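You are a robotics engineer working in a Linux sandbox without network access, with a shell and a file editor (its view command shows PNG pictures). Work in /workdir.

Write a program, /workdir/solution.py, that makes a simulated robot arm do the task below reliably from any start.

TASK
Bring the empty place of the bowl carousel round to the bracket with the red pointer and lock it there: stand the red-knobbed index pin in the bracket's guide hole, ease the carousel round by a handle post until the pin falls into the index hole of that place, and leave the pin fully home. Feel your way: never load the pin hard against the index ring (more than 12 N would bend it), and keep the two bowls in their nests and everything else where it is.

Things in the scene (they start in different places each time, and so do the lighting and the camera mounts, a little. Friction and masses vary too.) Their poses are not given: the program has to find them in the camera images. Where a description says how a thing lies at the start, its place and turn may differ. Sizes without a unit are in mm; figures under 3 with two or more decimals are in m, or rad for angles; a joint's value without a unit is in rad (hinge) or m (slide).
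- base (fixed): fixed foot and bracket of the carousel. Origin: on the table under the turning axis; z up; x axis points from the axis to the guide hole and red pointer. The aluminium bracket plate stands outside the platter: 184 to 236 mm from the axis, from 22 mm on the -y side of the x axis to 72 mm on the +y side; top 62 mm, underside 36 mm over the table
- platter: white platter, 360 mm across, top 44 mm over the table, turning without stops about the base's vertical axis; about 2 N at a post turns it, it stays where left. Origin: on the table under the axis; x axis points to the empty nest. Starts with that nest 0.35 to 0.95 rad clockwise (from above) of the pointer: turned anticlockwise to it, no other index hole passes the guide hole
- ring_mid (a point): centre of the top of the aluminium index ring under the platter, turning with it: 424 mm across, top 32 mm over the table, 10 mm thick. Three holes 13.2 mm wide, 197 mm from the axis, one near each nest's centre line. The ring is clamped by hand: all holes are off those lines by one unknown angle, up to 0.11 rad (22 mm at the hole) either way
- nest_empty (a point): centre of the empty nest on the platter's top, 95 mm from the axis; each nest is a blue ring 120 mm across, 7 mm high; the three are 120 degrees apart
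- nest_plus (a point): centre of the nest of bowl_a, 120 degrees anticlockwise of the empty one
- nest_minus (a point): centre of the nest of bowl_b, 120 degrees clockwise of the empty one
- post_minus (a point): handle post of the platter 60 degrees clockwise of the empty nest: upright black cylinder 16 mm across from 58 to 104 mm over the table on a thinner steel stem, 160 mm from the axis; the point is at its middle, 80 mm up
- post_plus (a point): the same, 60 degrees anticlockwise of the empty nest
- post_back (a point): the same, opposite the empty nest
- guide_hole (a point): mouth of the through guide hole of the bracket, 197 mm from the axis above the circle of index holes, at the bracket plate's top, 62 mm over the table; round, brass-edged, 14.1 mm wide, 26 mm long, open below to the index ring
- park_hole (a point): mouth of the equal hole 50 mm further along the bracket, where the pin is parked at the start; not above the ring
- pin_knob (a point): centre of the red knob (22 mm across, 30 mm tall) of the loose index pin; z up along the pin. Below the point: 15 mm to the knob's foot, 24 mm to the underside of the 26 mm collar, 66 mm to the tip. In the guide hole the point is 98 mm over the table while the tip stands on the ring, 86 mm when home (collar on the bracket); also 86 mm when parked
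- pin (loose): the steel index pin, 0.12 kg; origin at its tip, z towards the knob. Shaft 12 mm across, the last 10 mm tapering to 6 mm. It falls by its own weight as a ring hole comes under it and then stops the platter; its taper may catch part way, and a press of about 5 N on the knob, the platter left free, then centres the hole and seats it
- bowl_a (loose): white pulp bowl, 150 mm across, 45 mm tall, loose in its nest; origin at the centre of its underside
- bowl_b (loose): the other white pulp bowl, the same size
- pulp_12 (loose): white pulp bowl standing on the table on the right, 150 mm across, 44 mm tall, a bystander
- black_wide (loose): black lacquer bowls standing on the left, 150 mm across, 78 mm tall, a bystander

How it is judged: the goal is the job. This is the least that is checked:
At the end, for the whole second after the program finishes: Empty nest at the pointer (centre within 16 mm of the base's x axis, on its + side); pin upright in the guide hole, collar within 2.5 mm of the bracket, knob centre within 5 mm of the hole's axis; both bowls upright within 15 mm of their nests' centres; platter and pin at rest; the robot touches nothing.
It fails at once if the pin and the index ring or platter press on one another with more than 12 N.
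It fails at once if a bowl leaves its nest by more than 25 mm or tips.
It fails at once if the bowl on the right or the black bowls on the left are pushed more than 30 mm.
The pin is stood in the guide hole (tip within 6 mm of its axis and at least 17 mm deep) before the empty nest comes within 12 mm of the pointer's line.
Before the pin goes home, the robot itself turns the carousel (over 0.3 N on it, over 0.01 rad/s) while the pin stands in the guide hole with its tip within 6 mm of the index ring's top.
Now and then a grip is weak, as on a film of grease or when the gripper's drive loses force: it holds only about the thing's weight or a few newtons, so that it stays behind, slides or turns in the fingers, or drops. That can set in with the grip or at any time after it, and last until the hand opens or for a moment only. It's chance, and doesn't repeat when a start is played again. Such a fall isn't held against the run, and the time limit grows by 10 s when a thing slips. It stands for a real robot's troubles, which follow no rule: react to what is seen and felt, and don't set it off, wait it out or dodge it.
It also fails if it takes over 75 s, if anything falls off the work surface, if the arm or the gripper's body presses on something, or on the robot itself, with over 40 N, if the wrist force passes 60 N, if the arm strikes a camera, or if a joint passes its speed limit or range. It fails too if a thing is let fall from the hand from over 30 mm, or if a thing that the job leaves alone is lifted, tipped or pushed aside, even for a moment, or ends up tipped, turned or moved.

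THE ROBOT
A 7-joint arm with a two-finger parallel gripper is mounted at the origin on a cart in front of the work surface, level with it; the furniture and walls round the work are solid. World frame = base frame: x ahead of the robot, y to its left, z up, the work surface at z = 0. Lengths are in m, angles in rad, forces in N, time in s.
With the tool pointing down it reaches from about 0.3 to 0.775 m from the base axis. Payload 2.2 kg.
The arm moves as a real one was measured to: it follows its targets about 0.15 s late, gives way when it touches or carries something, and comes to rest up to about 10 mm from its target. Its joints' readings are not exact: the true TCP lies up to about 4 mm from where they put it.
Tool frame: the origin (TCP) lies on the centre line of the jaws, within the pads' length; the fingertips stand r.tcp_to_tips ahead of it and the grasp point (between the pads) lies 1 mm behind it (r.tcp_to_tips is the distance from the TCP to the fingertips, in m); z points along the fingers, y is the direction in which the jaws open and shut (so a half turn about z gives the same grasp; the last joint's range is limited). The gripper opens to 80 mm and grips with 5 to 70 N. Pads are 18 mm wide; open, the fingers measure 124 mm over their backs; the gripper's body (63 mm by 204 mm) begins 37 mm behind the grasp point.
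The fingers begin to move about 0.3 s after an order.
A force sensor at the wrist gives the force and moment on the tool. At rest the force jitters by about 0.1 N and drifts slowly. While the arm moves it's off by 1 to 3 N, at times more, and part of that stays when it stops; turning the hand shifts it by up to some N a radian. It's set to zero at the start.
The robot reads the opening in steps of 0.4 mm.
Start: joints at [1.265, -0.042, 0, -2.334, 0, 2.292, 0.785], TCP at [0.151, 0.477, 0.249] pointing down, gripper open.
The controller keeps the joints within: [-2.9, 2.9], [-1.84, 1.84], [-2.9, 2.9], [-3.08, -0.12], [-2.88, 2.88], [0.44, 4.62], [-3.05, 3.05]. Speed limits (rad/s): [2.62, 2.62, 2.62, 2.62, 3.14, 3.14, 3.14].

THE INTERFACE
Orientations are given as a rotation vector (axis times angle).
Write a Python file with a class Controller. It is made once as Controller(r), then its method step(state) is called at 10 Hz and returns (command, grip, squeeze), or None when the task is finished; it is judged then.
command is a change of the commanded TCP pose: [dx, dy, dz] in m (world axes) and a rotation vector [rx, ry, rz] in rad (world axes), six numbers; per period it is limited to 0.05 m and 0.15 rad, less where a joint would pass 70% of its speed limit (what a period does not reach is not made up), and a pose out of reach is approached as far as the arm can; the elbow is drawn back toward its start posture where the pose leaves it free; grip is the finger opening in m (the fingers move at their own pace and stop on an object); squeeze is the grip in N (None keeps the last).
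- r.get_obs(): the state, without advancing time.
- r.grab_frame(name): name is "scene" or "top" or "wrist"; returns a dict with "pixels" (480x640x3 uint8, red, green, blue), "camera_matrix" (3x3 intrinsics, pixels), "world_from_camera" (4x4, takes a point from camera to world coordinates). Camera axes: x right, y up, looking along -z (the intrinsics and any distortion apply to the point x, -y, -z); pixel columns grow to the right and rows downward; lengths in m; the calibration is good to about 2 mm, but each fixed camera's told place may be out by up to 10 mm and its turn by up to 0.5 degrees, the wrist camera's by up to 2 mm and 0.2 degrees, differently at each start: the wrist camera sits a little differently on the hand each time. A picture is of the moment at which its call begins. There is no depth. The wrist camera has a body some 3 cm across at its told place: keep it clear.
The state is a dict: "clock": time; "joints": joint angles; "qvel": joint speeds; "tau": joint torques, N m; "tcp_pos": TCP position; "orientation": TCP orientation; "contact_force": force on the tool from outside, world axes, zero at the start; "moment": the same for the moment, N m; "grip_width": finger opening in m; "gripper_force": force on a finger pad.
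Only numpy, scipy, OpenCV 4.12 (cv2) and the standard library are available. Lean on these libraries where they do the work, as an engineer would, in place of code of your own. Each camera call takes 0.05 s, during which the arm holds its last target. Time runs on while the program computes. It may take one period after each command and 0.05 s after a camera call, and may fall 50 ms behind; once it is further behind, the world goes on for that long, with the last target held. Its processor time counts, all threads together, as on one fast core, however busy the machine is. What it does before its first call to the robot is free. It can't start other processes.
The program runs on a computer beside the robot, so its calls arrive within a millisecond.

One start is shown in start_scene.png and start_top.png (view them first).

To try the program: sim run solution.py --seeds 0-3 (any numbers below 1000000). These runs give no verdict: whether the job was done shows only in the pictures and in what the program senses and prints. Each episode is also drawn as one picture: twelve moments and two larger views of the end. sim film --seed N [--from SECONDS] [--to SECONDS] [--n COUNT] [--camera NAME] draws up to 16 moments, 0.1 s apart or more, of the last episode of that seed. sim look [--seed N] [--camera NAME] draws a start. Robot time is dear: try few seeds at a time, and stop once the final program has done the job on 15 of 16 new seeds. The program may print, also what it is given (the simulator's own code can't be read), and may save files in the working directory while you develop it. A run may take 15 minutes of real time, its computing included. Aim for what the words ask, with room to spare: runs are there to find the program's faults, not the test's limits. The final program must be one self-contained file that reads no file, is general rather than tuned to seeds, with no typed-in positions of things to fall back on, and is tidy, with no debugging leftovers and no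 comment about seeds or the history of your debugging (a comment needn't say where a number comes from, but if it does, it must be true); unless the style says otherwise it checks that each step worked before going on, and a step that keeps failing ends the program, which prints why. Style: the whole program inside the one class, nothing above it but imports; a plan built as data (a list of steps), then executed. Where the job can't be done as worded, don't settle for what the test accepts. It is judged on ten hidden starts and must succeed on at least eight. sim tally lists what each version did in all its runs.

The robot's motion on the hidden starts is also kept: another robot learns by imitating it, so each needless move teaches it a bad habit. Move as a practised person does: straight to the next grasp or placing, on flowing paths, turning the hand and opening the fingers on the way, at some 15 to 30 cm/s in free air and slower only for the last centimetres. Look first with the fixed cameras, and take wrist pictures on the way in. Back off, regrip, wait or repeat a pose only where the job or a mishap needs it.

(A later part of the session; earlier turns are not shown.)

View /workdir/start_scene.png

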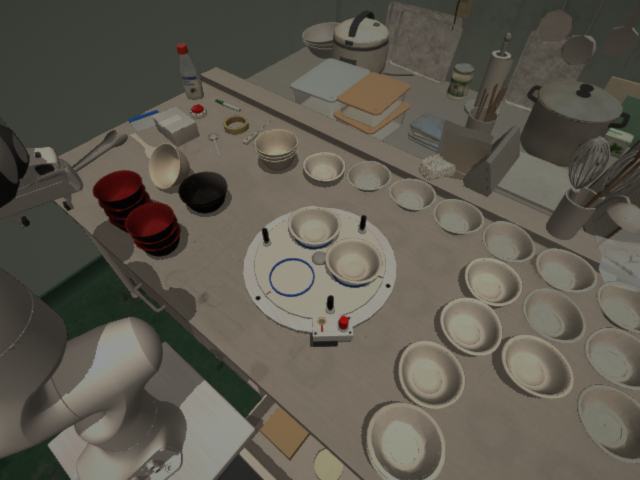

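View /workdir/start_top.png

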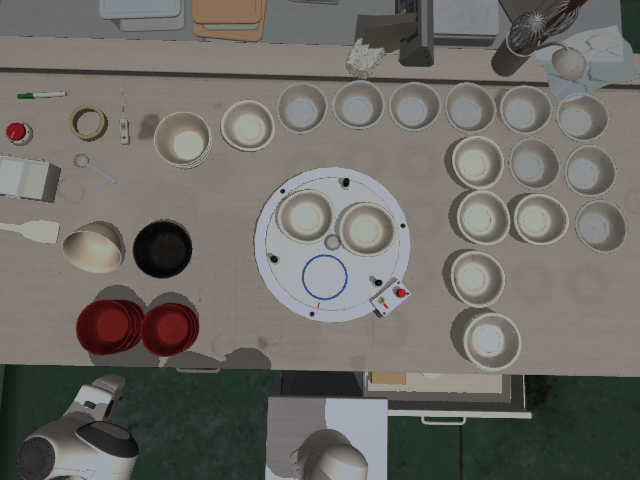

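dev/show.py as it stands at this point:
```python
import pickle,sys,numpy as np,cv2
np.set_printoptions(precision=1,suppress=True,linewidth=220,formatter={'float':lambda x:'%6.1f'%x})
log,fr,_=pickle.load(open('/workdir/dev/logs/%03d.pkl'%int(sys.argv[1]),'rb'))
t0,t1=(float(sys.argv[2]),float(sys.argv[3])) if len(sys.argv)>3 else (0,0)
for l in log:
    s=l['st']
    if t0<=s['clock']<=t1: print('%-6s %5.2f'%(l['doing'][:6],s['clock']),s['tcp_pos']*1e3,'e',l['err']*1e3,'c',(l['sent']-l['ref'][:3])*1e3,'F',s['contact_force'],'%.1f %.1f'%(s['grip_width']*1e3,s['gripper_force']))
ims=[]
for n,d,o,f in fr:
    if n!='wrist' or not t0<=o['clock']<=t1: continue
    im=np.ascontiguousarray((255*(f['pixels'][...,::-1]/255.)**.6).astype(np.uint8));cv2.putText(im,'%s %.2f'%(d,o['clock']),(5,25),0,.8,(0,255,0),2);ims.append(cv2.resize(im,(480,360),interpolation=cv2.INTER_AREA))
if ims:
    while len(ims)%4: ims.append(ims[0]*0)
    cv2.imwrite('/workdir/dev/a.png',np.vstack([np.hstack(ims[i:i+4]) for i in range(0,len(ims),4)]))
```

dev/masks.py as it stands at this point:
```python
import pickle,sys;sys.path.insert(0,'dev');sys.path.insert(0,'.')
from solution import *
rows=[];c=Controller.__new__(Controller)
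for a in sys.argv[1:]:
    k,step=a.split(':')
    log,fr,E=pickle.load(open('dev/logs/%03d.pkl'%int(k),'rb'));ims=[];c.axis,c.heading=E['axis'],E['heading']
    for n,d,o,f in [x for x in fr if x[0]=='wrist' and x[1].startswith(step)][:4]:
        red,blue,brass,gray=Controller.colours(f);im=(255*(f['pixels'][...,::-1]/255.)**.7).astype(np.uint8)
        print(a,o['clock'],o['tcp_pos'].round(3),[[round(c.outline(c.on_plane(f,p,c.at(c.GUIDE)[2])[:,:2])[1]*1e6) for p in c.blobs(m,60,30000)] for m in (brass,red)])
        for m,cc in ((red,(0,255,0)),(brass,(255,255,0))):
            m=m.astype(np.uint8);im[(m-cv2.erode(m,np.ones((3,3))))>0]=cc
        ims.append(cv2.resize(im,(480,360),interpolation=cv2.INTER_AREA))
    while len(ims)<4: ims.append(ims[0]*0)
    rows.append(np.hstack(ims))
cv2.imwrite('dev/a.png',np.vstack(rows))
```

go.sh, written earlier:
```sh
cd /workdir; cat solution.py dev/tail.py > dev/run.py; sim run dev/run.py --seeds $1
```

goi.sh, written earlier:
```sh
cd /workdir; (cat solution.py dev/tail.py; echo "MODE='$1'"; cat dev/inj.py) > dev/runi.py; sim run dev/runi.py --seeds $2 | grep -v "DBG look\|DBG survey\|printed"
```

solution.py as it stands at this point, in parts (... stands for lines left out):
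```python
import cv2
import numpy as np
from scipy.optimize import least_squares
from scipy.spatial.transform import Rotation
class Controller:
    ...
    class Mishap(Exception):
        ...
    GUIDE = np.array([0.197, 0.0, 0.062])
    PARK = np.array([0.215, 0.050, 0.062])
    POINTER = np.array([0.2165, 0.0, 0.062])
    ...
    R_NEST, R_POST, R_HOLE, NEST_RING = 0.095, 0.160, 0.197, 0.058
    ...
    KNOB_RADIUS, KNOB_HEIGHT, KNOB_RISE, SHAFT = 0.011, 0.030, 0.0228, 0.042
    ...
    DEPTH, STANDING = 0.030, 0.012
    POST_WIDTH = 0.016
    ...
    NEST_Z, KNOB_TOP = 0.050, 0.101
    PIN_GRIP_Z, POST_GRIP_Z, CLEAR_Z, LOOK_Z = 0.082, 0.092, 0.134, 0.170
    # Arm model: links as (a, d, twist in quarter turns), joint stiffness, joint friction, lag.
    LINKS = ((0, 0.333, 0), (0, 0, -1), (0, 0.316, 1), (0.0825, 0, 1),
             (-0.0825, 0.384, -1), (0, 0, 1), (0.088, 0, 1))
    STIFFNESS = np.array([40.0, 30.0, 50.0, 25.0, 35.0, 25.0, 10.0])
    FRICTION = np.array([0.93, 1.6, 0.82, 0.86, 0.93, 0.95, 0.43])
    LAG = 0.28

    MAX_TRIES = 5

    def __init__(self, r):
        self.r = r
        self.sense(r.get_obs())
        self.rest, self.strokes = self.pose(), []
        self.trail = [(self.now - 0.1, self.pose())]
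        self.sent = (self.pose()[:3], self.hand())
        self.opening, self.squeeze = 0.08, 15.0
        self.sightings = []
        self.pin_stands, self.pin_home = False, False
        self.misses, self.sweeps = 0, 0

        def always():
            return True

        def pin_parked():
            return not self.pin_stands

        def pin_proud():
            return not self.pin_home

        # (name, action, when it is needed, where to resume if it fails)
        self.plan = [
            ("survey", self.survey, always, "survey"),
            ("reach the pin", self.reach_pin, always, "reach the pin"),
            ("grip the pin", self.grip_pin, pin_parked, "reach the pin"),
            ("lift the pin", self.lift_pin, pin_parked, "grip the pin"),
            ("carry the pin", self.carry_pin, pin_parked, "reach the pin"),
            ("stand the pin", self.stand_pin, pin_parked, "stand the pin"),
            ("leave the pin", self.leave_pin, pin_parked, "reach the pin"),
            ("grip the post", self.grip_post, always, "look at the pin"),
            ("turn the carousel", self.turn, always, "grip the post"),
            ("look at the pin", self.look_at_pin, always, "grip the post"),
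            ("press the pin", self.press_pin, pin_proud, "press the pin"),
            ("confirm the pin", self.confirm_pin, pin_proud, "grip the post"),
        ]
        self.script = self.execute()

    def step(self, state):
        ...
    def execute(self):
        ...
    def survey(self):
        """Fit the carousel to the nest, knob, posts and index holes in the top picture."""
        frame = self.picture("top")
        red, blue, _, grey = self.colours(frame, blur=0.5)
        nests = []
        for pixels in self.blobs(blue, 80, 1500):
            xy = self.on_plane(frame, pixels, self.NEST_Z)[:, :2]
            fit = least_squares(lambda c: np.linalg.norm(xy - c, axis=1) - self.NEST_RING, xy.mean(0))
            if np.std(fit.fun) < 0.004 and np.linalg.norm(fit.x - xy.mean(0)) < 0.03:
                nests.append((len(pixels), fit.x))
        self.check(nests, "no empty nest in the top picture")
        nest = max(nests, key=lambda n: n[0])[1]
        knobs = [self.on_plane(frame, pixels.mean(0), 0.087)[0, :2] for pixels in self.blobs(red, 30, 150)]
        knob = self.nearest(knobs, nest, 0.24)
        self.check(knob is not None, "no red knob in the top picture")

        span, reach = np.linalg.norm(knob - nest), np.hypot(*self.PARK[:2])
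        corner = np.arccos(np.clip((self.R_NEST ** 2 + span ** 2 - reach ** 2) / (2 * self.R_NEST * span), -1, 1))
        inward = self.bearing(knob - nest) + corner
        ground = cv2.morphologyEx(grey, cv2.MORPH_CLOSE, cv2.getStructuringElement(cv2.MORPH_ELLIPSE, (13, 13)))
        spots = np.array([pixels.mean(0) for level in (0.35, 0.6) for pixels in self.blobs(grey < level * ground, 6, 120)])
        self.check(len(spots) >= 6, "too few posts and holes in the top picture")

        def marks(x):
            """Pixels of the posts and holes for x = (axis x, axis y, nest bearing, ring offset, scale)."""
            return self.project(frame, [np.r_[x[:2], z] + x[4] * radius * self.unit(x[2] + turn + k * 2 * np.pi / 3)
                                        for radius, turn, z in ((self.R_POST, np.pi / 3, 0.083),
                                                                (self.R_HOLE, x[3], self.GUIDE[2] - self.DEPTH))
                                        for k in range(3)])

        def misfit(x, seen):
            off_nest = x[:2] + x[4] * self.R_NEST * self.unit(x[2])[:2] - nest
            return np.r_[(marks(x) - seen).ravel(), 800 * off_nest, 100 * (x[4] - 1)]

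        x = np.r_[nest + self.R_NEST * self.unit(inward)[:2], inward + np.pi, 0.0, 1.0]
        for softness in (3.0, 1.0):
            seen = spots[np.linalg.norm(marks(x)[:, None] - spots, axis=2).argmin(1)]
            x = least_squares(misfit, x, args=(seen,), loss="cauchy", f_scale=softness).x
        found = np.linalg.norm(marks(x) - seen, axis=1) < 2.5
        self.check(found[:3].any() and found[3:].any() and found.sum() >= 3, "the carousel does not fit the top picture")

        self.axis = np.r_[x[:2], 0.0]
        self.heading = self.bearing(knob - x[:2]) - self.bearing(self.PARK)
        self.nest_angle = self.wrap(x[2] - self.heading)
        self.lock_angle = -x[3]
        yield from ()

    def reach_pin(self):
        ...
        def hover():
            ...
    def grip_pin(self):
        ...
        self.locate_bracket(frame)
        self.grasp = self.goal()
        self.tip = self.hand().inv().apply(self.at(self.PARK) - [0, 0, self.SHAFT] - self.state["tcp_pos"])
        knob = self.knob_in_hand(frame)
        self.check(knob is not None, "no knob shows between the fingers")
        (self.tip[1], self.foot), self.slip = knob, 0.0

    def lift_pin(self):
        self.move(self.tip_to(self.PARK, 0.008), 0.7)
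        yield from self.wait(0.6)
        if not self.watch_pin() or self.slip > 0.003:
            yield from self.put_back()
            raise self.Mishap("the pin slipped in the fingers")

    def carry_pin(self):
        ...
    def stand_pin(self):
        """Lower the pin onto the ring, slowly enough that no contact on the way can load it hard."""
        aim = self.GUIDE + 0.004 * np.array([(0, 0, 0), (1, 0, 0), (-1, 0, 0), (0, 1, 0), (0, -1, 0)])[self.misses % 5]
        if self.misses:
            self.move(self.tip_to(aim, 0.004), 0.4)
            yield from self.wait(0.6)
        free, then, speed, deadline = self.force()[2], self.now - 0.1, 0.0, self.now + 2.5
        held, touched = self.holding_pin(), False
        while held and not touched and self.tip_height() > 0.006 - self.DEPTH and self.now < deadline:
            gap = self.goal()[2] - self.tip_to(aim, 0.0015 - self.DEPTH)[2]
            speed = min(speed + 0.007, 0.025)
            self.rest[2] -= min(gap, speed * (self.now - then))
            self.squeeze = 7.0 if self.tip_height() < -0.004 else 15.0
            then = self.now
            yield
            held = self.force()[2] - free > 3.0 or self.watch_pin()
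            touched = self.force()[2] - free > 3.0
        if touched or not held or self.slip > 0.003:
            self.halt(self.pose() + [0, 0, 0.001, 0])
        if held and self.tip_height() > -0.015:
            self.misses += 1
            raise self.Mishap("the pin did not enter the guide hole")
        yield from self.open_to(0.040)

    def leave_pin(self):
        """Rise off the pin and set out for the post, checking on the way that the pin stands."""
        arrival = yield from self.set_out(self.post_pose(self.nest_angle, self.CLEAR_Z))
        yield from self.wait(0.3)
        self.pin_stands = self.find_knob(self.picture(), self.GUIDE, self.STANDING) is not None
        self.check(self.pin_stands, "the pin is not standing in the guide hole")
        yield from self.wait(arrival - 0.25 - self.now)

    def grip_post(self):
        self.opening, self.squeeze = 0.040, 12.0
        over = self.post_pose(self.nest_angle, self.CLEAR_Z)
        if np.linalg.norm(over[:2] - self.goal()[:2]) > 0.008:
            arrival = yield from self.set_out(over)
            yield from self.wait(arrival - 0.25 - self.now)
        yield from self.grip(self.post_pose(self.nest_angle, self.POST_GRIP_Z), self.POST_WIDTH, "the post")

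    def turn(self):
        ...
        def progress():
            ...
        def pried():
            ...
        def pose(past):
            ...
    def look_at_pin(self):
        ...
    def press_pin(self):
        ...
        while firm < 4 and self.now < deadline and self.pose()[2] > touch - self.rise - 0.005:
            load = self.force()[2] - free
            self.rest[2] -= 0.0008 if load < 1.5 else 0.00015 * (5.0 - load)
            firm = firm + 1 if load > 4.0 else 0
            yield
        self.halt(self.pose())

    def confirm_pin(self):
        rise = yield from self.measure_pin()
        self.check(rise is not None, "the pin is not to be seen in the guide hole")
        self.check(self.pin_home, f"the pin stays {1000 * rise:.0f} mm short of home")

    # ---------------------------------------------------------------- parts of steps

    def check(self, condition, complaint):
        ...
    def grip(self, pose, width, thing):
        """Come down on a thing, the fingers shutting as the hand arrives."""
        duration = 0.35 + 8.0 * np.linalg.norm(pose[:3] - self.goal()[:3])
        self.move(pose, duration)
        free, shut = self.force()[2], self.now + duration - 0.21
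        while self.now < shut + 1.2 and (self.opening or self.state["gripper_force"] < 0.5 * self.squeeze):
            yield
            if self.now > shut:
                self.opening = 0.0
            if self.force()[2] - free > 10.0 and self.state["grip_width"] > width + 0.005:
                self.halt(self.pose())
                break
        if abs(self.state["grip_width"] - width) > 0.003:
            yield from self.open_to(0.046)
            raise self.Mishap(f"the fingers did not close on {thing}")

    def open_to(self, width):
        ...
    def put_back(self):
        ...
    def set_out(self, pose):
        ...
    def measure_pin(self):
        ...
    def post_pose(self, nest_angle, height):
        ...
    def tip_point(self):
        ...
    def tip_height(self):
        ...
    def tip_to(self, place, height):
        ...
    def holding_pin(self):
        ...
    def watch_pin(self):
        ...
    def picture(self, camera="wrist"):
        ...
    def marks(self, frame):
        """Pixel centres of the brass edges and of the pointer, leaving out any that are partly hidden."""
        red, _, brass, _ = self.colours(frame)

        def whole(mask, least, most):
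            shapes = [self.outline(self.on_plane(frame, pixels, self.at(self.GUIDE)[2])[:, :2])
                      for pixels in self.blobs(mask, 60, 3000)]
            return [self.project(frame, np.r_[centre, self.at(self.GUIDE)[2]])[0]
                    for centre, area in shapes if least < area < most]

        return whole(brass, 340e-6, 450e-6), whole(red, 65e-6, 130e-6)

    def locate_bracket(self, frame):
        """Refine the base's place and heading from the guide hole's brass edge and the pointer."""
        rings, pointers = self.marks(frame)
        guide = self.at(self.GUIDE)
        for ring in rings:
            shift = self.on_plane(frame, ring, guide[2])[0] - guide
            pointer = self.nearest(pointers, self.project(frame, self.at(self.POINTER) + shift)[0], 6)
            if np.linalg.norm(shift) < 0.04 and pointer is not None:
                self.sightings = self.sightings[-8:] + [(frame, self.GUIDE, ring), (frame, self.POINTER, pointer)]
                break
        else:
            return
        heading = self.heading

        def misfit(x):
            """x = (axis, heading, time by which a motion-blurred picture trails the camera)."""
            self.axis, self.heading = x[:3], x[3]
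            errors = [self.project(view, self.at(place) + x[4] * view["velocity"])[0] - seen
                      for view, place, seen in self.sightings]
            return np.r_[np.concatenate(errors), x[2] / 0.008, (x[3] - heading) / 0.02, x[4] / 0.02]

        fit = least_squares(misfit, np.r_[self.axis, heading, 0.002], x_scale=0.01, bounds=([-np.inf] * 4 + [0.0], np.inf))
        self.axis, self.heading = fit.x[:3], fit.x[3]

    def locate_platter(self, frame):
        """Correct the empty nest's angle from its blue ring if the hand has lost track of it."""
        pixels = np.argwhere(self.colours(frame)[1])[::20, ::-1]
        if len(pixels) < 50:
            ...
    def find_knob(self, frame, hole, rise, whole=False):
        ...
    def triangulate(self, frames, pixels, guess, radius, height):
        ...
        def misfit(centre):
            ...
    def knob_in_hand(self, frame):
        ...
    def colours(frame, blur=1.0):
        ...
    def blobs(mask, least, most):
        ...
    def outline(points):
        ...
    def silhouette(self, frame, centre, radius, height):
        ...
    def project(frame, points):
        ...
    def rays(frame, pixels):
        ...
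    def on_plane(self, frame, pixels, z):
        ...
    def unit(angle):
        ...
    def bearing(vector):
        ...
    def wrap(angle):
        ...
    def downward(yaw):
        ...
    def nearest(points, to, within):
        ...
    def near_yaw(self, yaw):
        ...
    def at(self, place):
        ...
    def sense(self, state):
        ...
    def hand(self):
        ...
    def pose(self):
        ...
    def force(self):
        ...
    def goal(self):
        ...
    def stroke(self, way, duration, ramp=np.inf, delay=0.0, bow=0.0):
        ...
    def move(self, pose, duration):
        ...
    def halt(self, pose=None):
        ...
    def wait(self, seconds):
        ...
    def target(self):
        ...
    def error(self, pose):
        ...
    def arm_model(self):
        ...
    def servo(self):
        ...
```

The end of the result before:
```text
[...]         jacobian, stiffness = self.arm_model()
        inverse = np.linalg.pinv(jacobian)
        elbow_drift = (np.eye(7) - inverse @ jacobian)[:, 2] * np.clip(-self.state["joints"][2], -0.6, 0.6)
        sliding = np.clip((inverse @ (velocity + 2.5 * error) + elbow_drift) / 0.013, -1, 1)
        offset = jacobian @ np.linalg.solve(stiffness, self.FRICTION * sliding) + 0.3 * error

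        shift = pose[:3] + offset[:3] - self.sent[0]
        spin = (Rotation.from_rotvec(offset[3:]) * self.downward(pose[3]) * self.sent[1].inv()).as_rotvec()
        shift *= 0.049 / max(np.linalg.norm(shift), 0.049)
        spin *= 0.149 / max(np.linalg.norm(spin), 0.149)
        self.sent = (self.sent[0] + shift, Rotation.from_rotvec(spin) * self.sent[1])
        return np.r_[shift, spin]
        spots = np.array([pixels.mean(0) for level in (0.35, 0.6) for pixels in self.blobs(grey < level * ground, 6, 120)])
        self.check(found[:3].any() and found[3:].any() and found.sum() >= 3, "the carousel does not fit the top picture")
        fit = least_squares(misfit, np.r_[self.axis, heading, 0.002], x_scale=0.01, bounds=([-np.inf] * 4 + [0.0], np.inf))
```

```bash
cd /workdir; python3 - <<'E'
s=open('solution.py').read()
def sub(a,b,new):
    global s
    i=s.index(a);j=s.index(b,i);s=s[:i]+new+s[j:]
def rep(a,b):
    global s
    assert s.count(a)==1,(a,s.count(a));s=s.replace(a,b)
sub('        self.sightings = []\n','        def always','''
        # The carousel: its axis, the pointer's bearing, and the empty nest's angle from it now and when locked.
        self.axis = self.heading = self.nest_angle = self.lock_angle = None
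        self.sightings = []
        # The held pin: the grasp pose, its tip and its knob's foot in the tool frame, and how far it has slid.
        self.grasp = self.tip = self.foot = self.slip = None
        # Progress: the collar's height after turning, and the attempts made so far.
        self.pin_stands, self.pin_home, self.rise = False, False, None
        self.insertions, self.misses, self.sweeps = 0, 0, 0

''')
sub('        knobs = [self.on_plane(frame, pixels.mean(0), 0.087)','        span, reach','''        reds = [self.on_plane(frame, pixels, 0.087)[:, :2] for pixels in self.blobs(red, 30, 200)]
        reds = [xy for xy in reds if np.linalg.norm(xy.mean(0) - nest) < 0.24]
        self.check(reds, "no red knob in the top picture")
        knob = max(reds, key=len).mean(0)

''')
rep('''        spots = np.array([pixels.mean(0) for level in (0.35, 0.6) for pixels in self.blobs(grey < level * ground, 6, 120)])''','''        spots = np.array([pixels.mean(0) for level in (0.35, 0.6)
                          for pixels in self.blobs(grey < level * ground, 6, 120)])''')
rep('"the carousel does not fit the top picture"','"the posts and holes do not fit"')
rep('''x_scale=0.01, bounds=([-np.inf] * 4''','''x_scale=0.01,
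                            bounds=([-np.inf] * 4''')
rep('''        def marks(x):''','''        def expected(x):''')
s=s.replace('marks(x)','expected(x)')
sub('        aim = self.GUIDE + 0.004','        free, then, speed','''        aim = self.GUIDE + self.SEARCH[self.misses % len(self.SEARCH)]
        if self.insertions:
            self.move(self.tip_to(aim, 0.004), 0.4)
            yield from self.wait(0.6)
        self.insertions += 1
''')
rep('''    MAX_TRIES = 5
''','''    # Shifts of aim to try in turn when the pin's tip lands beside the guide hole.
    SEARCH = 0.004 * np.array([(0, 0, 0), (1, 0, 0), (-1, 0, 0), (0, 1, 0), (0, -1, 0)])
    MAX_TRIES = 5
''')
rep('''            held = self.force()[2] - free > 3.0 or self.watch_pin()
            touched = self.force()[2] - free > 3.0
''','''            if self.force()[2] - free < 3.0:
                held = self.watch_pin()
            touched = self.force()[2] - free >= 3.0
''')
rep('''            self.misses += 1
''','''            if abs(self.tip_height()) < 0.004:
                self.misses += 1
''')
sub('        while self.now < shut + 1.2','            if self.force()[2] - free > 10.0','''        while self.now < shut + 1.2 and self.state["grip_width"] > width + 0.0006:
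            yield
            if self.now > shut:
                self.opening = 0.0
''')
rep('''        if abs(self.state["grip_width"] - width) > 0.003:
''','''        if self.state["gripper_force"] < 0.3:
            yield
        if abs(self.state["grip_width"] - width) > 0.003:
''')
rep('''        self.move(pose, duration)
        free, shut''','''        self.move(pose, duration)
        free, shut''')
rep('''    def lift_pin(self):
''','''    def lift_pin(self):
        """Draw the pin out of its parking hole, checking that it comes along."""
''')
rep('''    def grip_post(self):
''','''    def grip_post(self):
        """Take hold of the post, first crossing to it if the hand is elsewhere."""
''')
rep('''    def confirm_pin(self):
''','''    def confirm_pin(self):
        """Withdraw from the knob and see that the press has seated the pin."""
''')
open('solution.py','w').write(s)
E
sed -n '/def press_pin/,/def post_pose/p' solution.py
cat > dev/inj.py <<'E'

_B2 = Controller
class Controller(_B2):
    def survey(s):
        yield from super().survey()
        s.lock_angle-=.13; s._first=1
    def carry_pin(s):
        if s._first: s._first=0; s._drop=1
        else: s.tip[0]+=.0065
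        yield from super().carry_pin()
    def look_at_pin(s):
        if s.sweeps==1:
            s.rise=yield from s.measure_pin(); print('rise',s.rise); s.lock_angle+=.13
        else: yield from super().look_at_pin()
    def step(s,st):
        out=super().step(st)
        if out and getattr(s,'_drop',0):
            if s.opening>0: s._drop=0
            else: out=(out[0],.0226,out[2])
        if out and s.doing.startswith('press') and st['contact_force'][2]>1.5: print('F',st['contact_force'])
        return out
E
sed -i 's/if s._first: s._first=0; s._drop=1/if s._first: s._first=0/; s/else: s.tip\[0\]+=.0065/s.tip[0]+=.0065/' dev/inj.py
cat >> dev/inj.py <<'E'
    def lift_pin(s):
        if not hasattr(s,'_l'):
            s._l=1; g=super().lift_pin()
            for i,_ in enumerate(g):
                if i==4: s._drop=1
                yield
        else: yield from super().lift_pin()
E
bash dev/goi.sh x 18
```

```text
    def press_pin(self):
        """With the platter free, press the knob with the shut fingertips at about 5 N."""
        self.opening = 0.0
        touch = self.axis[2] + self.KNOB_TOP + self.rise + self.r.tcp_to_tips
        over = np.r_[self.at(self.GUIDE)[:2], self.goal()[2:]]
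        self.move(over, 0.7)
        self.stroke([0, 0, touch + 0.006 - over[2], 0], 0.9, delay=0.1)
        yield from self.wait(1.2)
        free, firm, deadline = self.force()[2], 0, self.now + 6.0
        while firm < 4 and self.now < deadline and self.pose()[2] > touch - self.rise - 0.005:
            load = self.force()[2] - free
            self.rest[2] -= 0.0008 if load < 1.5 else 0.00015 * (5.0 - load)
            firm = firm + 1 if load > 4.0 else 0
            yield
        self.halt(self.pose())

    def confirm_pin(self):
        """Withdraw from the knob and see that the press has seated the pin."""
        rise = yield from self.measure_pin()
        self.check(rise is not None, "the pin is not to be seen in the guide hole")
        self.check(self.pin_home, f"the pin stays {1000 * rise:.0f} mm short of home")

    # ---------------------------------------------------------------- parts of steps

    def check(self, condition, complaint):
        if not condition:
            raise self.Mishap(complaint)

    def grip(self, pose, width, thing):
        """Come down on a thing, the fingers shutting as the hand arrives."""
        duration = 0.35 + 8.0 * np.linalg.norm(pose[:3] - self.goal()[:3])
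        self.move(pose, duration)
        free, shut = self.force()[2], self.now + duration - 0.21
        while self.now < shut + 1.2 and self.state["grip_width"] > width + 0.0006:
            yield
            if self.now > shut:
                self.opening = 0.0
            if self.force()[2] - free > 10.0 and self.state["grip_width"] > width + 0.005:
                self.halt(self.pose())
                break
        if self.state["gripper_force"] < 0.3:
            yield
        if abs(self.state["grip_width"] - width) > 0.003:
            yield from self.open_to(0.046)
            raise self.Mishap(f"the fingers did not close on {thing}")

    def open_to(self, width):
        """Open the fingers, and wait until they are clear of the knob or post."""
        self.opening = width
        deadline = self.now + 1.0
        while self.now < deadline and self.state["grip_width"] < 2 * self.KNOB_RADIUS + 0.002:
            yield

    def put_back(self):
        """Return a slipping pin to its parking hole, stopping above the knob in case it has dropped out."""
        self.halt()
        above = self.axis[2] + self.KNOB_TOP + self.r.tcp_to_tips + 0.008
        if self.holding_pin():
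            self.move(np.r_[self.grasp[:2], above, self.grasp[3]], 0.4)
            yield from self.wait(0.5)
        if self.holding_pin():
            self.move(self.grasp + [0, 0, min(self.slip + 0.003, 0.02), 0], 0.4)
            yield from self.wait(0.2)
        yield from self.open_to(0.046)

    def set_out(self, pose):
        """Start rising, then start across to the pose once clear; returns the time of arrival."""
        rise = pose[2] - self.goal()[2]
        if rise > 0.005:
            self.stroke([0, 0, rise, 0], 0.4 + 3.0 * rise)
            yield from self.wait(0.3)
        way = pose - self.goal()
        duration = max(0.5 + np.linalg.norm(way[:3]) / 0.3, 0.3 + abs(way[3]) / 1.2)
        self.stroke(way, duration)
        return self.now + duration

    def measure_pin(self):
        """Move to a view of the pin and triangulate its knob against the empty parking hole.

        Returns the collar's height over the bracket (None if unseen), and notes whether the job is done.
        """
        self.opening = 0.036
        pin, post = self.at(self.GUIDE), self.post_pose(self.lock_angle, 0.0)
        view = np.r_[pin[:2] + 0.3 * (post[:2] - pin[:2]), self.axis[2] + self.LOOK_Z, post[3]]
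        if np.linalg.norm(self.goal()[:2] - pin[:2]) < 0.05:
            view[:2] = (pin[:2] + post[:2]) / 2
        arrival = yield from self.set_out(view)
        yield from self.wait(arrival - 0.45 - self.now)
        views = []
        while self.now < arrival + 0.2:
            frame = self.picture()
            knob = self.find_knob(frame, self.GUIDE, self.STANDING / 2, whole=True)
            hole = self.nearest(self.marks(frame)[0], self.project(frame, self.at(self.PARK))[0], 25)
            if knob is not None and hole is not None:
                views.append((frame, knob, hole))
            yield
        self.locate_platter(frame)
        self.check(abs(self.R_NEST * np.sin(self.nest_angle)) < 0.016, "the empty nest is not at the pointer")
        if len(views) < 2 or np.linalg.norm(views[0][0]["tcp"] - views[-1][0]["tcp"]) < 0.02:
            return None
        frames, knobs, holes = zip(*views)
        knob = self.triangulate(frames, knobs, pin + [0, 0, self.KNOB_RISE], self.KNOB_RADIUS, self.KNOB_HEIGHT)
        hole = self.triangulate(frames, holes, self.at(self.PARK), 0.002, 0.0)
        rise = knob[2] - hole[2] - self.KNOB_RISE
        self.pin_home = rise < 0.0012
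        return rise

    def post_pose(self, nest_angle, height):
seed 18: ran (33.6 s)
  peaks (forces smoothed over 0.04 s; joint_speed as a share of its limit): {'wrist_N': 23.04, 'joint_speed': 0.42}
    log 28
    6.6 s, carry the pin: the pin slid back into its parking hole
    10.5 s, stand the pin: the pin did not enter the guide hole
    11.5 s, stand the pin: the pin did not enter the guide hole
    12.6 s, stand the pin: the pin did not enter the guide hole
    rise 0.011272969622516935
    F [-0.3022 -0.4459  2.6658]
    F [ 0.0468 -0.745   2.8402]
    F [ 0.373  -0.8149  3.3415]
    F [ 0.6391 -0.8254  4.0486]
    F [ 0.3107 -1.0064  4.5699]
    F [ 0.4077 -0.7533  4.6294]
    F [ 0.3941 -0.8173  5.1276]
    F [ 0.255  -0.982   5.0979]
    F [ 0.1921 -0.869   5.4785]
    F [ 0.4394 -0.9368  5.6985]
    27.2 s, confirm the pin: the pin stays 11 mm short of home
    32.1 s: the carousel is locked and the pin is home
seed 18 drawn, picture: /workdir/pics/film_40_18.png
1 run
```

```bash
cd /workdir; python3 dev/show.py 28 5.2 7.2 | cut -c1-44,91-; cp dev/a.png dev/b.png; python3 dev/show.py 28 10.0 14 | cut -c1-66,116-
```

View /workdir/dev/a.png

```text
carry   5.20 [ 536.1 -156.5  120.6] e [  -0.2    1.5    3.7] F [   0.7   -0.1   -1.2] 21.5 15.0
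carry   5.35 [ 535.9 -155.5  136.8] e [  -0.5   -0.8    1.3] F [   0.7    0.3    1.2] 22.3 0.0
carry   5.50 [ 533.5 -155.1  137.4] e [   2.6    0.2    2.0] F [   0.8    0.2   -0.2] 22.7 0.0
carry   5.60 [ 531.5 -153.7  134.7] e [   1.3   -1.8   -3.7] F [   1.0   -0.3    0.1] 22.7 0.0
carry   5.70 [ 527.9 -148.8  132.5] e [  -0.7   -1.4   -2.8] F [   0.4   -0.9   -0.3] 22.7 0.0
carry   5.80 [ 527.1 -143.8  131.4] e [  -5.7   -3.1   -2.3] F [   0.5    1.1   -0.4] 22.7 0.0
carry   5.90 [ 528.3 -146.1  129.9] e [  -2.5    0.2    4.3] F [  -0.1    1.9   -0.2] 22.7 0.0
carry   6.00 [ 529.2 -152.6  126.3] e [   2.3   -2.5   -3.7] F [   0.5    0.2    0.2] 22.7 0.0
carry   6.10 [ 528.3 -155.8  123.3] e [   5.7   -3.2   -4.6] F [  -0.2    0.2   -0.4] 22.7 0.0
carry   6.20 [ 529.8 -155.0  122.9] e [   4.1   -1.5   -4.7] F [   0.3    0.5   -0.4] 22.7 0.0
carry   6.30 [ 533.2 -153.4  120.2] e [   0.2   -4.2   -4.0] F [   0.1    0.8    0.5] 22.7 0.0
carry   6.40 [ 534.5 -152.8  113.3] e [  -0.1   -0.9    2.9] F [   0.0    0.2    0.4] 22.7 0.0
carry   6.50 [ 536.8 -155.2  110.7] e [  -2.0   -0.3   -0.7] F [   0.3    0.2    4.4] 22.7 1.9
carry   6.60 [ 535.6 -154.2  110.4] e [  -1.4   -3.0   -5.6] F [  -4.8    4.3   10.9] 28.7 5.3
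reach   6.70 [ 532.9 -150.8  110.5] e [   1.3   -4.7   -5.8] F [  -8.7    7.8   14.6] 38.2 6.4
reach   6.85 [ 531.1 -148.2  110.5] e [   3.6   -2.0    2.4] F [ -11.6    8.8   16.8] 45.4 7.8
reach   7.00 [ 531.4 -148.9  110.9] e [   2.8   -2.1    2.6] F [  -0.7    2.1    0.5] 45.7 0.5
reach   7.15 [ 532.9 -156.0  113.8] e [   1.2    0.7    3.9] F [  -1.1    0.5   -1.1] 46.1 0.0
stand  10.05 [ 497.4 -119.9  136.2] e [   0.9   -2.2    0.6   -1.62    0.7   -0.9] 21.5 14.9
stand  10.20 [ 494.0 -119.1  135.4] e [   2.9   -1.6    0.1   -0.62    0.1   -1.1] 21.5 14.9
stand  10.35 [ 494.6 -119.4  132.0] e [   2.3   -1.4    1.3    0.25    0.1   -1.2] 21.5 14.9
stand  10.50 [ 496.3 -119.9  127.8] e [   0.0    0.0    1.0    0.44    0.7    5.3] 21.5 14.9
stand  10.60 [ 497.8 -120.2  127.9] e [  -1.5    0.3    1.0    1.04    0.4    1.5] 21.5 14.9
stand  10.70 [ 497.7 -120.1  127.9] e [  -1.4    0.3    1.0    0.93    0.4    1.2] 21.5 14.9
stand  10.80 [ 497.1 -120.0  127.9] e [  -0.8    0.1    1.0    0.77    0.3    1.0] 21.5 14.9
stand  10.90 [ 497.1 -119.9  127.8] e [  -0.8   -0.0    0.6    0.95    0.0    1.8] 21.5 14.9
stand  11.00 [ 497.5 -119.7  127.7] e [  -1.0   -0.5   -1.0    1.02    0.3    4.3] 21.5 14.9
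stand  11.10 [ 497.6 -119.6  127.6] e [  -0.9   -0.9   -3.6    1.17    0.6    5.7] 21.5 14.9
stand  11.20 [ 497.5 -119.7  127.6] e [  -0.7   -1.1   -4.8    1.05    0.9    6.2] 21.5 14.9
stand  11.35 [ 497.6 -119.7  127.5] e [  -0.8   -1.0   -4.8    1.13    0.9    8.2] 21.5 14.9
stand  11.50 [ 497.8 -119.6  127.4] e [   0.0    0.0    1.0    0.83    1.3   10.0] 21.5 14.9
stand  11.60 [ 497.9 -119.5  127.4] e [  -0.1   -0.1    1.0    0.66    1.2   10.4] 21.5 14.9
stand  11.70 [ 498.0 -119.4  127.8] e [  -0.3   -0.2    0.6    0.20   -0.1    2.1] 21.5 14.9
stand  11.80 [ 497.7 -119.3  127.8] e [   0.0   -0.3    0.6   -0.63   -0.0    0.5] 21.5 14.9
stand  11.90 [ 497.8 -119.3  127.8] e [  -0.1   -0.4    0.3   -0.52    0.4    1.8] 21.5 14.9
stand  12.00 [ 498.0 -119.2  127.5] e [  -0.5   -0.8   -1.2   -0.15    1.1    6.0] 21.5 14.9
stand  12.10 [ 498.0 -119.2  127.4] e [  -1.0   -1.3   -3.6    0.07    1.1    6.4] 21.5 14.9
stand  12.20 [ 498.0 -119.2  127.4] e [  -1.1   -1.5   -4.8    0.07    0.9    6.5] 21.5 14.9
stand  12.35 [ 498.0 -119.3  127.3] e [  -1.1   -1.4   -4.8    0.09    1.3    7.6] 21.5 14.9
stand  12.50 [ 498.0 -119.3  127.2] e [  -1.2   -1.4   -5.6   -0.14    1.5    9.4] 21.5 14.9
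stand  12.60 [ 498.2 -119.2  127.1] e [   0.0    0.0    1.0   -0.26    1.8   10.7] 21.5 14.9
stand  12.70 [ 498.3 -119.1  127.0] e [  -0.1   -0.1    1.1   -0.27    1.8   11.9] 21.5 14.9
stand  12.80 [ 498.6 -118.9  127.5] e [  -0.4   -0.3    0.6   -0.71   -0.7    1.4] 21.5 14.9
stand  12.90 [ 498.2 -118.7  127.6] e [  -0.1   -0.4    0.4   -1.84   -0.3   -0.3] 21.5 14.9
stand  13.00 [ 498.2 -118.7  127.4] e [  -0.1   -0.5    0.3   -1.74    0.4    1.7] 21.5 14.9
stand  13.10 [ 497.5 -118.6  125.5] e [   0.2   -1.1    0.7   -1.58    2.0   -0.4] 21.5 14.9
stand  13.20 [ 497.2 -118.3  122.6] e [  -0.1   -2.1    1.2   -0.91    1.7   -0.2] 21.5 14.9
stand  13.30 [ 497.1 -118.2  121.9] e [  -0.2   -2.6    0.7   -1.12    1.5   -0.8] 21.5 14.9
stand  13.45 [ 497.1 -118.2  121.9] e [  -0.2   -2.6    0.7   -1.18    1.8   -0.7] 21.5 14.9
stand  13.60 [ 497.2 -118.4  121.5] e [  -0.3   -2.4    0.1   -1.09    1.9    0.5] 21.5 14.9
stand  13.75 [ 497.8 -118.2  119.4] e [  -0.9   -2.5   -0.1   -0.34    2.2    0.5] 21.5 14.9
stand  13.90 [ 498.0 -117.9  116.0] e [  -1.1   -2.9    0.2   -0.34    2.6   -0.4] 21.5 15.0
```

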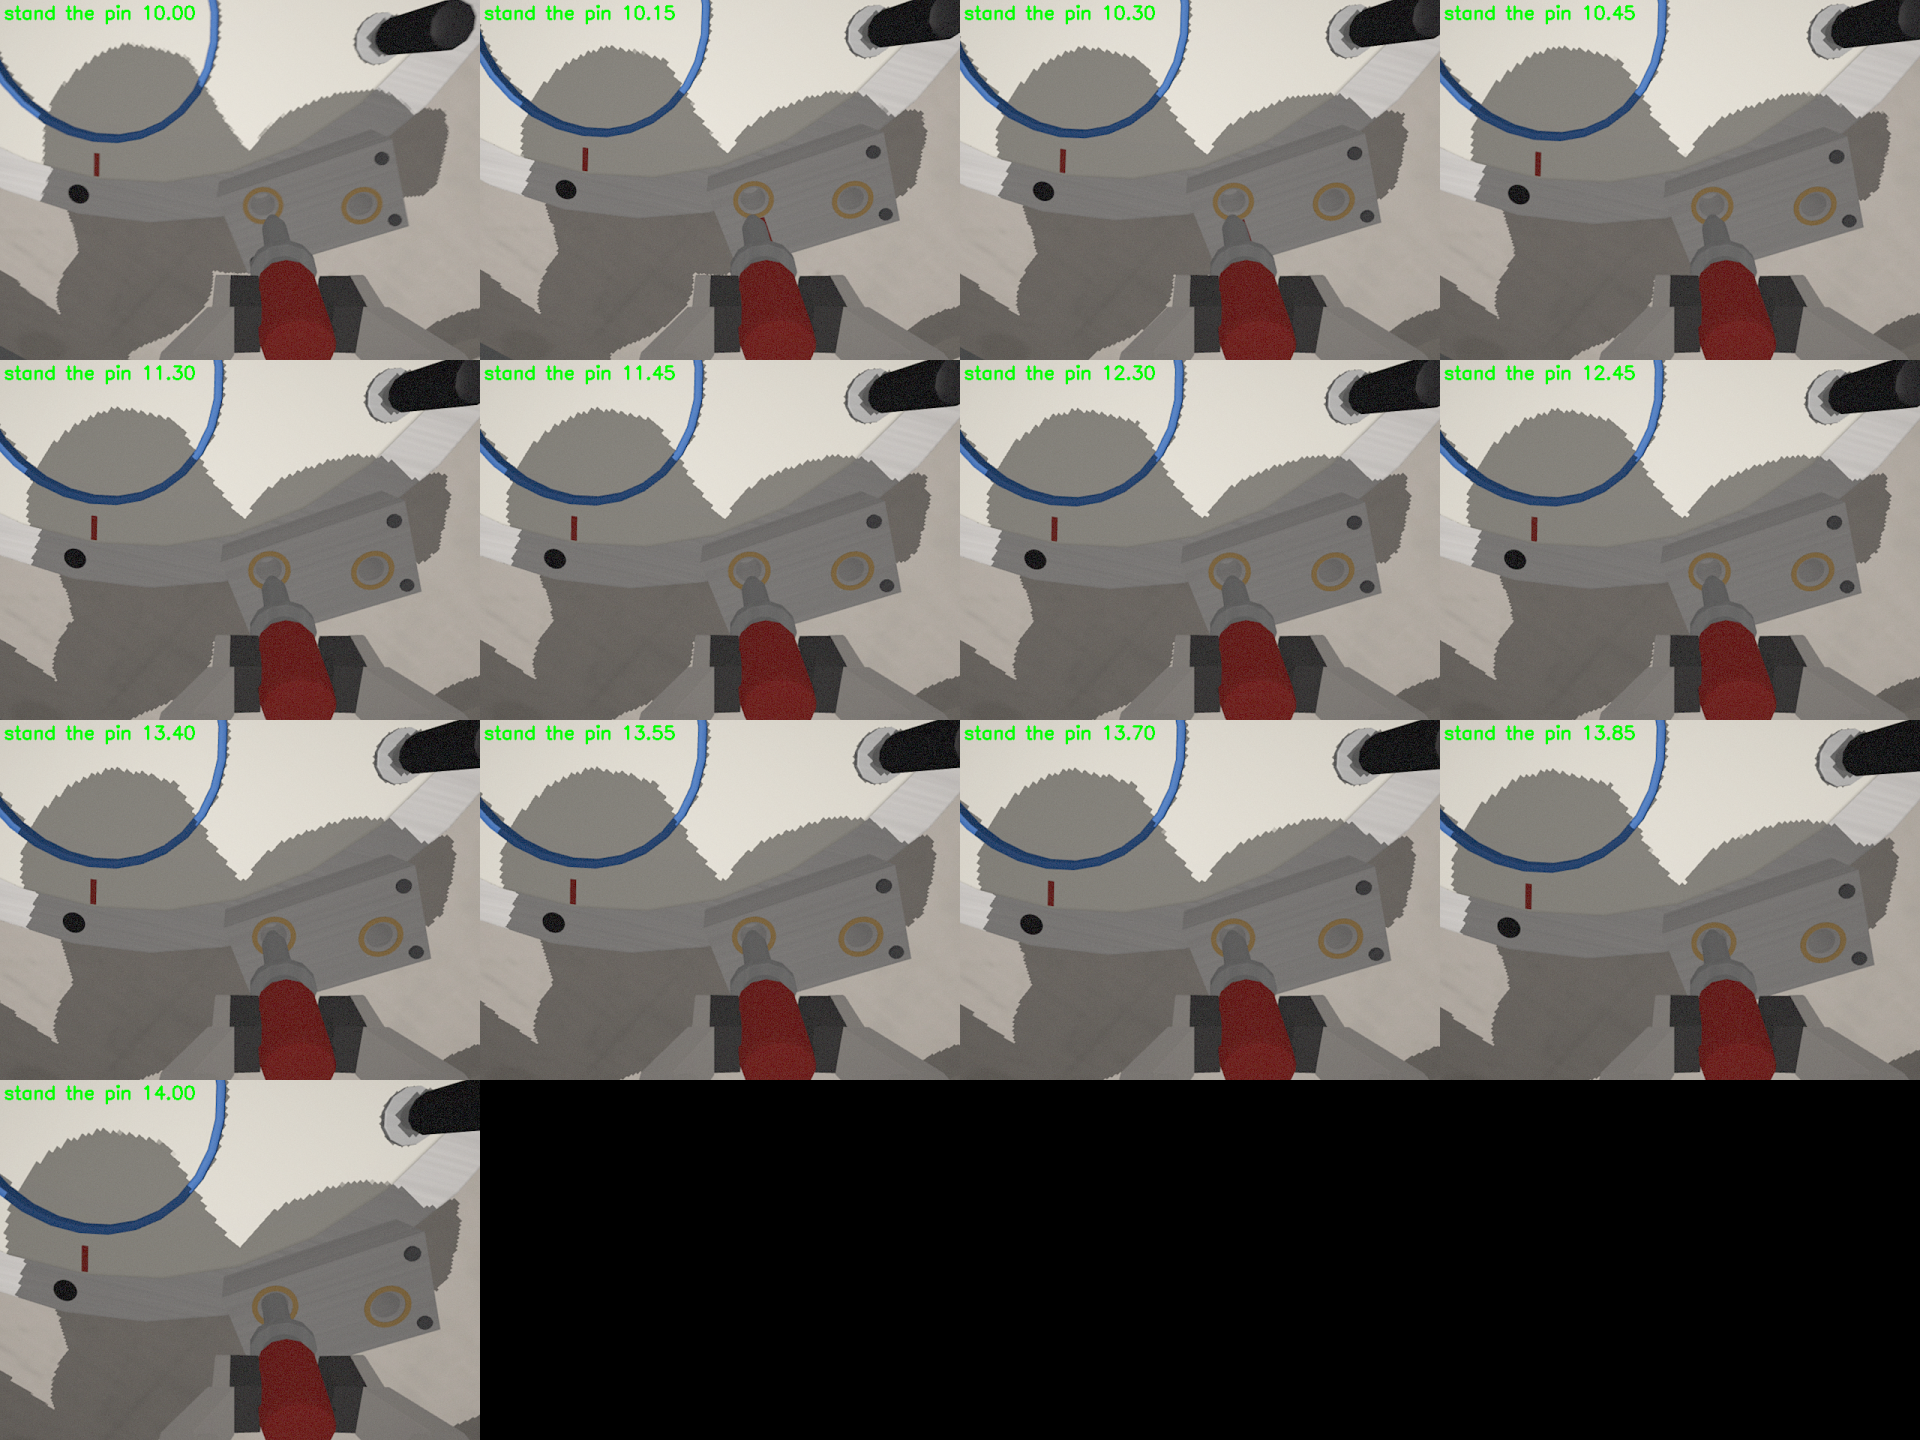

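```bash
cd /workdir; python3 - <<'E'
s=open('solution.py').read()
def sub(a,b,new):
    global s
    i=s.index(a);j=s.index(b,i);s=s[:i]+new+s[j:]
def rep(a,b):
    global s
    assert s.count(a)==1,(a,s.count(a));s=s.replace(a,b)
sub('    def put_back(','    def set_out','''    def put_back(self):
        """Let go of a slipping pin, first lowering it into its parking hole if it still hangs high."""
        def hanging():
            return self.holding_pin() and self.slip < 0.02 and self.tip_height() + self.SHAFT > 0.012

        self.halt(self.pose())
        over_knob = self.axis[2] + self.KNOB_TOP + self.r.tcp_to_tips + 0.008
        if hanging():
            self.move(np.r_[self.grasp[:2], over_knob, self.grasp[3]], 0.4)
            yield from self.wait(0.4)
            self.watch_pin()
        if hanging():
            self.move(self.grasp + [0, 0, self.slip + 0.003, 0], 0.4)
            yield from self.wait(0.2)
        yield from self.open_to(0.046)

''')
rep('''            self.move(self.tip_to(aim, 0.004), 0.4)
''','''            again = self.tip_to(aim, 0.004)
            again[2] = max(again[2], self.goal()[2] + 0.003)
            self.move(again, 0.4)
''')
rep("if abs(self.tip_height()) < 0.004:","if abs(self.tip_height()) < 0.004 or self.insertions > 1:")
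rep('''        self.halt(self.pose())
        over_knob''','''        self.halt(self.pose())
        over_knob''')
sub('    def halt(','    def wait(','''    def halt(self, pose):
        """Drop the running strokes and hold the given pose."""
        self.rest, self.strokes = np.r_[pose[:3], self.near_yaw(pose[3])], []
        self.trail = [(self.now - 0.1, self.rest.copy())]

''')
assert 'self.halt()' not in s
open('solution.py','w').write(s)
E
cat > dev/inj.py <<'E'

_B2 = Controller
class Controller(_B2):
    _n=0
    def grip_pin(s):
        yield from super().grip_pin()
        s._n+=1
        if s._n==1: s.foot-=.005
        if s._n==3: s.axis[:2]+=.0065*s.unit(s.heading)[:2]
    def stand_pin(s):
        yield from super().stand_pin()
        s.axis[:2]-=.0065*s.unit(s.heading)[:2]
    def step(s,st):
        out=super().step(st)
        if out and getattr(s,'_drop',0):
            if s.opening>0: s._drop=0
            else: out=(out[0],.0226,out[2])
        return out
    def lift_pin(s):
        for i,_ in enumerate(super().lift_pin()):
            if i==4 and s._n==2: s._drop=1
            yield
E
bash dev/goi.sh x 19
```

```text
seed 19: ran (30.25 s)
  peaks (forces smoothed over 0.04 s; joint_speed as a share of its limit): {'wrist_N': 6.42, 'joint_speed': 0.45}
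    log 29
    6.0 s, lift the pin: the pin slipped in the fingers
    8.3 s, carry the pin: the pin slid back into its parking hole
    12.4 s, stand the pin: the pin did not enter the guide hole
    13.7 s, stand the pin: the pin did not enter the guide hole
    28.8 s: the carousel is locked and the pin is home
seed 19 drawn, picture: /workdir/pics/film_41_19.png
1 run
```

```bash
cd /workdir; cat > dev/tl.py <<'E'
import pickle,sys;sys.path.insert(0,'dev');sys.path.insert(0,'.')
from solution import *
log,fr,E=pickle.load(open('dev/logs/%03d.pkl'%int(sys.argv[1]),'rb'));p=None
for l in log:
    if l['doing']!=p: p=l['doing'];print('%.1f %s'%(l['st']['clock'],p),end='; ')
print()
c=Controller.__new__(Controller);c.axis,c.heading=E['axis'],E['heading']
for step in ('look','conf'):
    V=[]
    for n,d,o,f in fr:
        if d[:4]==step:
            k=c.find_knob(f,c.GUIDE,.006,True);h=c.nearest(c.marks(f)[0],c.project(f,c.at(c.PARK))[0],25);print(step,o['tcp_pos'].round(3),k,h)
            if k is not None and h is not None:V.append((f,k,h))
    if len(V)>1:
        F,K,H=zip(*V);print((c.triangulate(F,K,c.at(c.GUIDE)+[0,0,.02],.011,.03)-c.triangulate(F,H,c.at(c.PARK),.002,0))[2]-.0228)
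E
python3 dev/tl.py 29; python3 dev/masks.py 29:look 29:conf
```

View /workdir/dev/a.png

```text
0.1 reach the pin; 3.1 grip the pin; 4.3 lift the pin; 6.2 grip the pin; 7.0 lift the pin; 7.7 carry the pin; 8.4 reach the pin; 9.0 grip the pin; 10.2 lift the pin; 10.9 carry the pin; 11.7 stand the pin; 16.2 leave the pin; 17.3 grip the post; 18.4 turn the carousel; 21.4 look at the pin; 22.9 press the pin; 27.4 confirm the pin; 
look [ 0.59  -0.139  0.174] None None
look [ 0.557 -0.132  0.165] None [103.71309282 265.66463642]
look [ 0.524 -0.125  0.164] [112.08466948 197.24022504] None
look [ 0.493 -0.118  0.17 ] [193.01326531 223.29319728] [230.22875072 305.93097516]
look [ 0.477 -0.115  0.174] [232.88888889 233.86970684] [262.5777295  311.40307506]
-0.008579079623196054
conf [ 0.435 -0.107  0.174] [329.84615385 267.19807692] [338.9824128  337.10871297]
conf [ 0.449 -0.109  0.178] [297.97258065 252.61733871] [313.20606663 324.19135687]
conf [ 0.477 -0.115  0.177] [237.41542904 233.8799505 ] None
conf [ 0.506 -0.121  0.173] [169.52780621 211.5052883 ] [210.36272743 295.91763822]
conf [ 0.518 -0.124  0.168] [133.96955694 203.0250068 ] [184.16984696 291.90217102]
-0.0007539570798623108
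29:look 22.2 [ 0.59  -0.139  0.174] [[333], []]
29:look 22.35 [ 0.557 -0.132  0.165] [[366], [28, 825]]
29:look 22.5 [ 0.524 -0.125  0.164] [[334], [851]]
29:look 22.65 [ 0.493 -0.118  0.17 ] [[354], [22, 725]]
29:conf 28.05 [ 0.435 -0.107  0.174] [[370], [27, 968]]
29:conf 28.2 [ 0.449 -0.109  0.178] [[368], [29, 862]]
29:conf 28.35 [ 0.477 -0.115  0.177] [[339], [17, 712]]
29:conf 28.5 [ 0.506 -0.121  0.173] [[355], [25, 720]]
```

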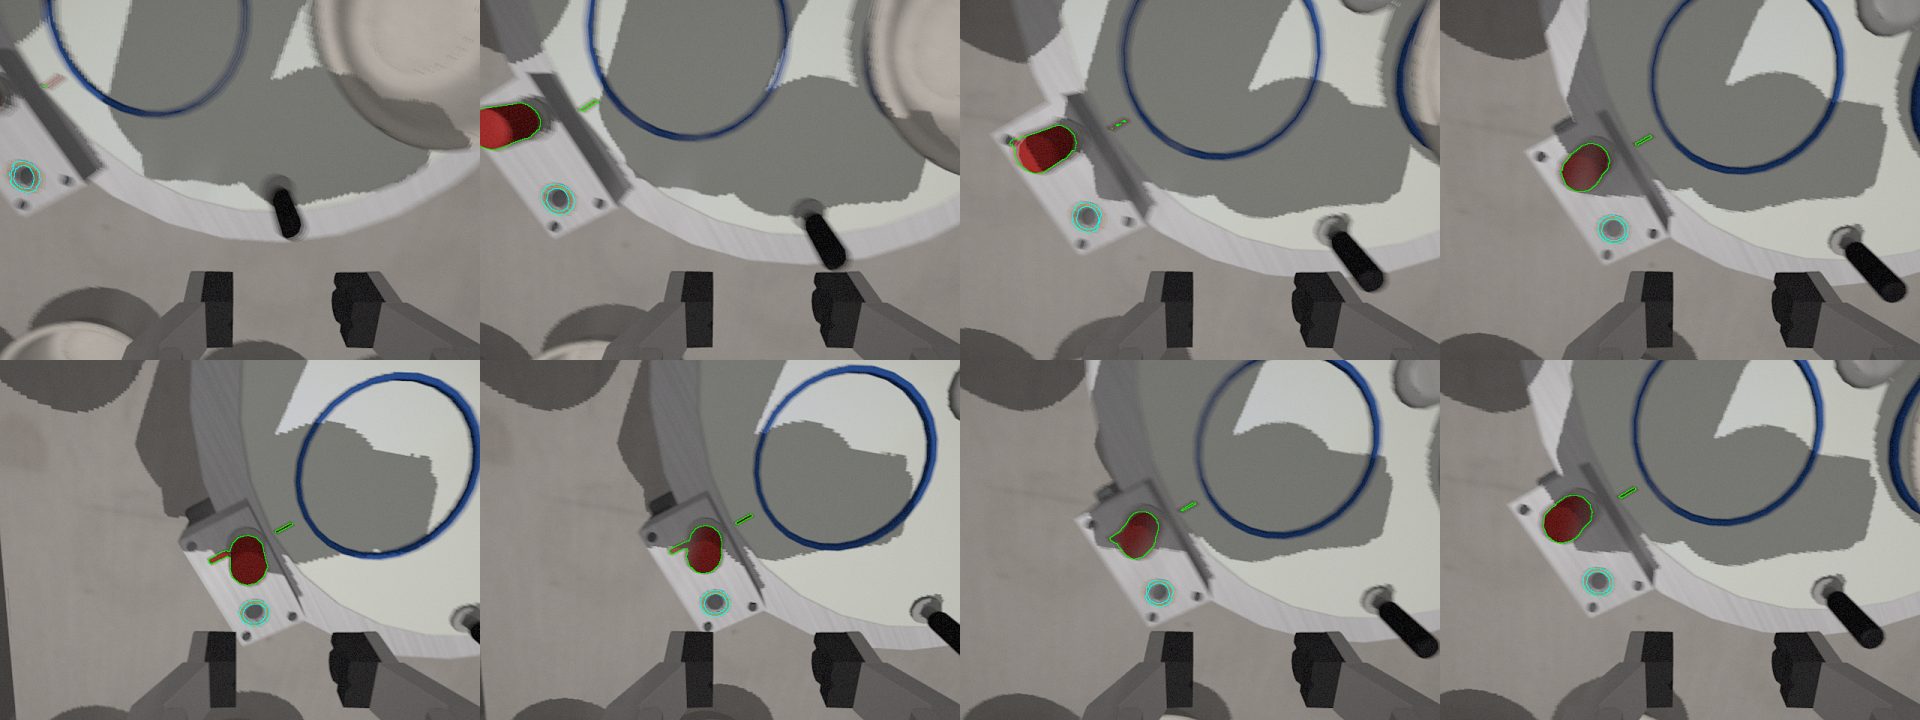

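```bash
cd /workdir; python3 - <<'E'
s=open('solution.py').read()
def rep(a,b):
    global s
    assert s.count(a)==1,(a,s.count(a));s=s.replace(a,b)
rep("whole(brass, 340e-6, 450e-6)","whole(brass, 300e-6, 450e-6)")
rep("def set_out(self, pose):","def set_out(self, pose, speed=0.3):")
rep("np.linalg.norm(way[:3]) / 0.3,","np.linalg.norm(way[:3]) / speed,")
rep("self.set_out(view)","self.set_out(view, speed=0.17)")
rep("pin[:2] + 0.3 * (post","pin[:2] + 0.27 * (post")
rep("arrival - 0.45 - self.now","arrival - 0.55 - self.now")
rep('''["tcp"]) < 0.02:''','''["tcp"]) < 0.04:''')
rep('''        self.pin_home = rise < 0.0012
        return rise
''','''        if rise < -0.0025:
            return None
        self.pin_home = rise < 0.0012
        return rise
''')
rep("(None if unseen)","(None if unclear)")
rep('"the pin is not to be seen in the guide hole"','"the pictures do not show the pin\'s height"')
open('solution.py','w').write(s)
E
cp dev/tail.py dev/tail0.py; bash dev/go.sh 15,19 | grep -v drawn; for k in 30 31; do python3 dev/tl.py $k; done
```

```text
seed 15: ran (16.1 s)
  peaks (forces smoothed over 0.04 s; joint_speed as a share of its limit): {'wrist_N': 6.61, 'joint_speed': 0.44}
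  printed:
    log 31
    14.7 s: the carousel is locked and the pin is home
seed 19: ran (18.6 s)
  peaks (forces smoothed over 0.04 s; joint_speed as a share of its limit): {'wrist_N': 6.38, 'joint_speed': 0.46}
  printed:
    log 30
    5.6 s, lift the pin: the pin slipped in the fingers
    17.1 s: the carousel is locked and the pin is home
2 run
0.1 reach the pin; 3.1 grip the pin; 4.3 lift the pin; 5.7 grip the pin; 6.8 lift the pin; 7.5 carry the pin; 8.2 stand the pin; 10.2 leave the pin; 11.2 grip the post; 12.3 turn the carousel; 15.3 look at the pin; 
look [ 0.558 -0.133  0.163] None [ 97.58644096 266.00228485]
look [ 0.531 -0.127  0.169] [ 98.75387652 187.77276572] [156.7563982  280.01740859]
look [ 0.504 -0.121  0.172] [170.45986681 211.49737119] [211.91376452 296.01734768]
look [ 0.482 -0.116  0.171] [220.01127157 233.28425502] [253.15755324 312.67528134]
look [ 0.473 -0.114  0.171] [241.71783374 240.55501897] [270.39052007 317.75353714]
-0.001878668096555458
0.1 reach the pin; 3.0 grip the pin; 4.2 lift the pin; 4.9 carry the pin; 5.7 stand the pin; 7.5 leave the pin; 8.5 grip the post; 9.6 turn the carousel; 12.8 look at the pin; 
look [ 0.563 -0.074  0.163] None [107.37476307 279.10855511]
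look [ 0.536 -0.071  0.169] [105.86074848 201.76356252] [166.72594516 291.1309209 ]
look [ 0.508 -0.067  0.172] [175.67117776 221.4228237 ] [221.03231785 303.91851774]
look [ 0.488 -0.065  0.171] [225.30760668 239.42671614] [260.99847845 317.69937073]
look [ 0.48  -0.064  0.171] [244.72418721 245.99678457] [276.31591489 322.09270774]
-2.1078012458916606e-05
```

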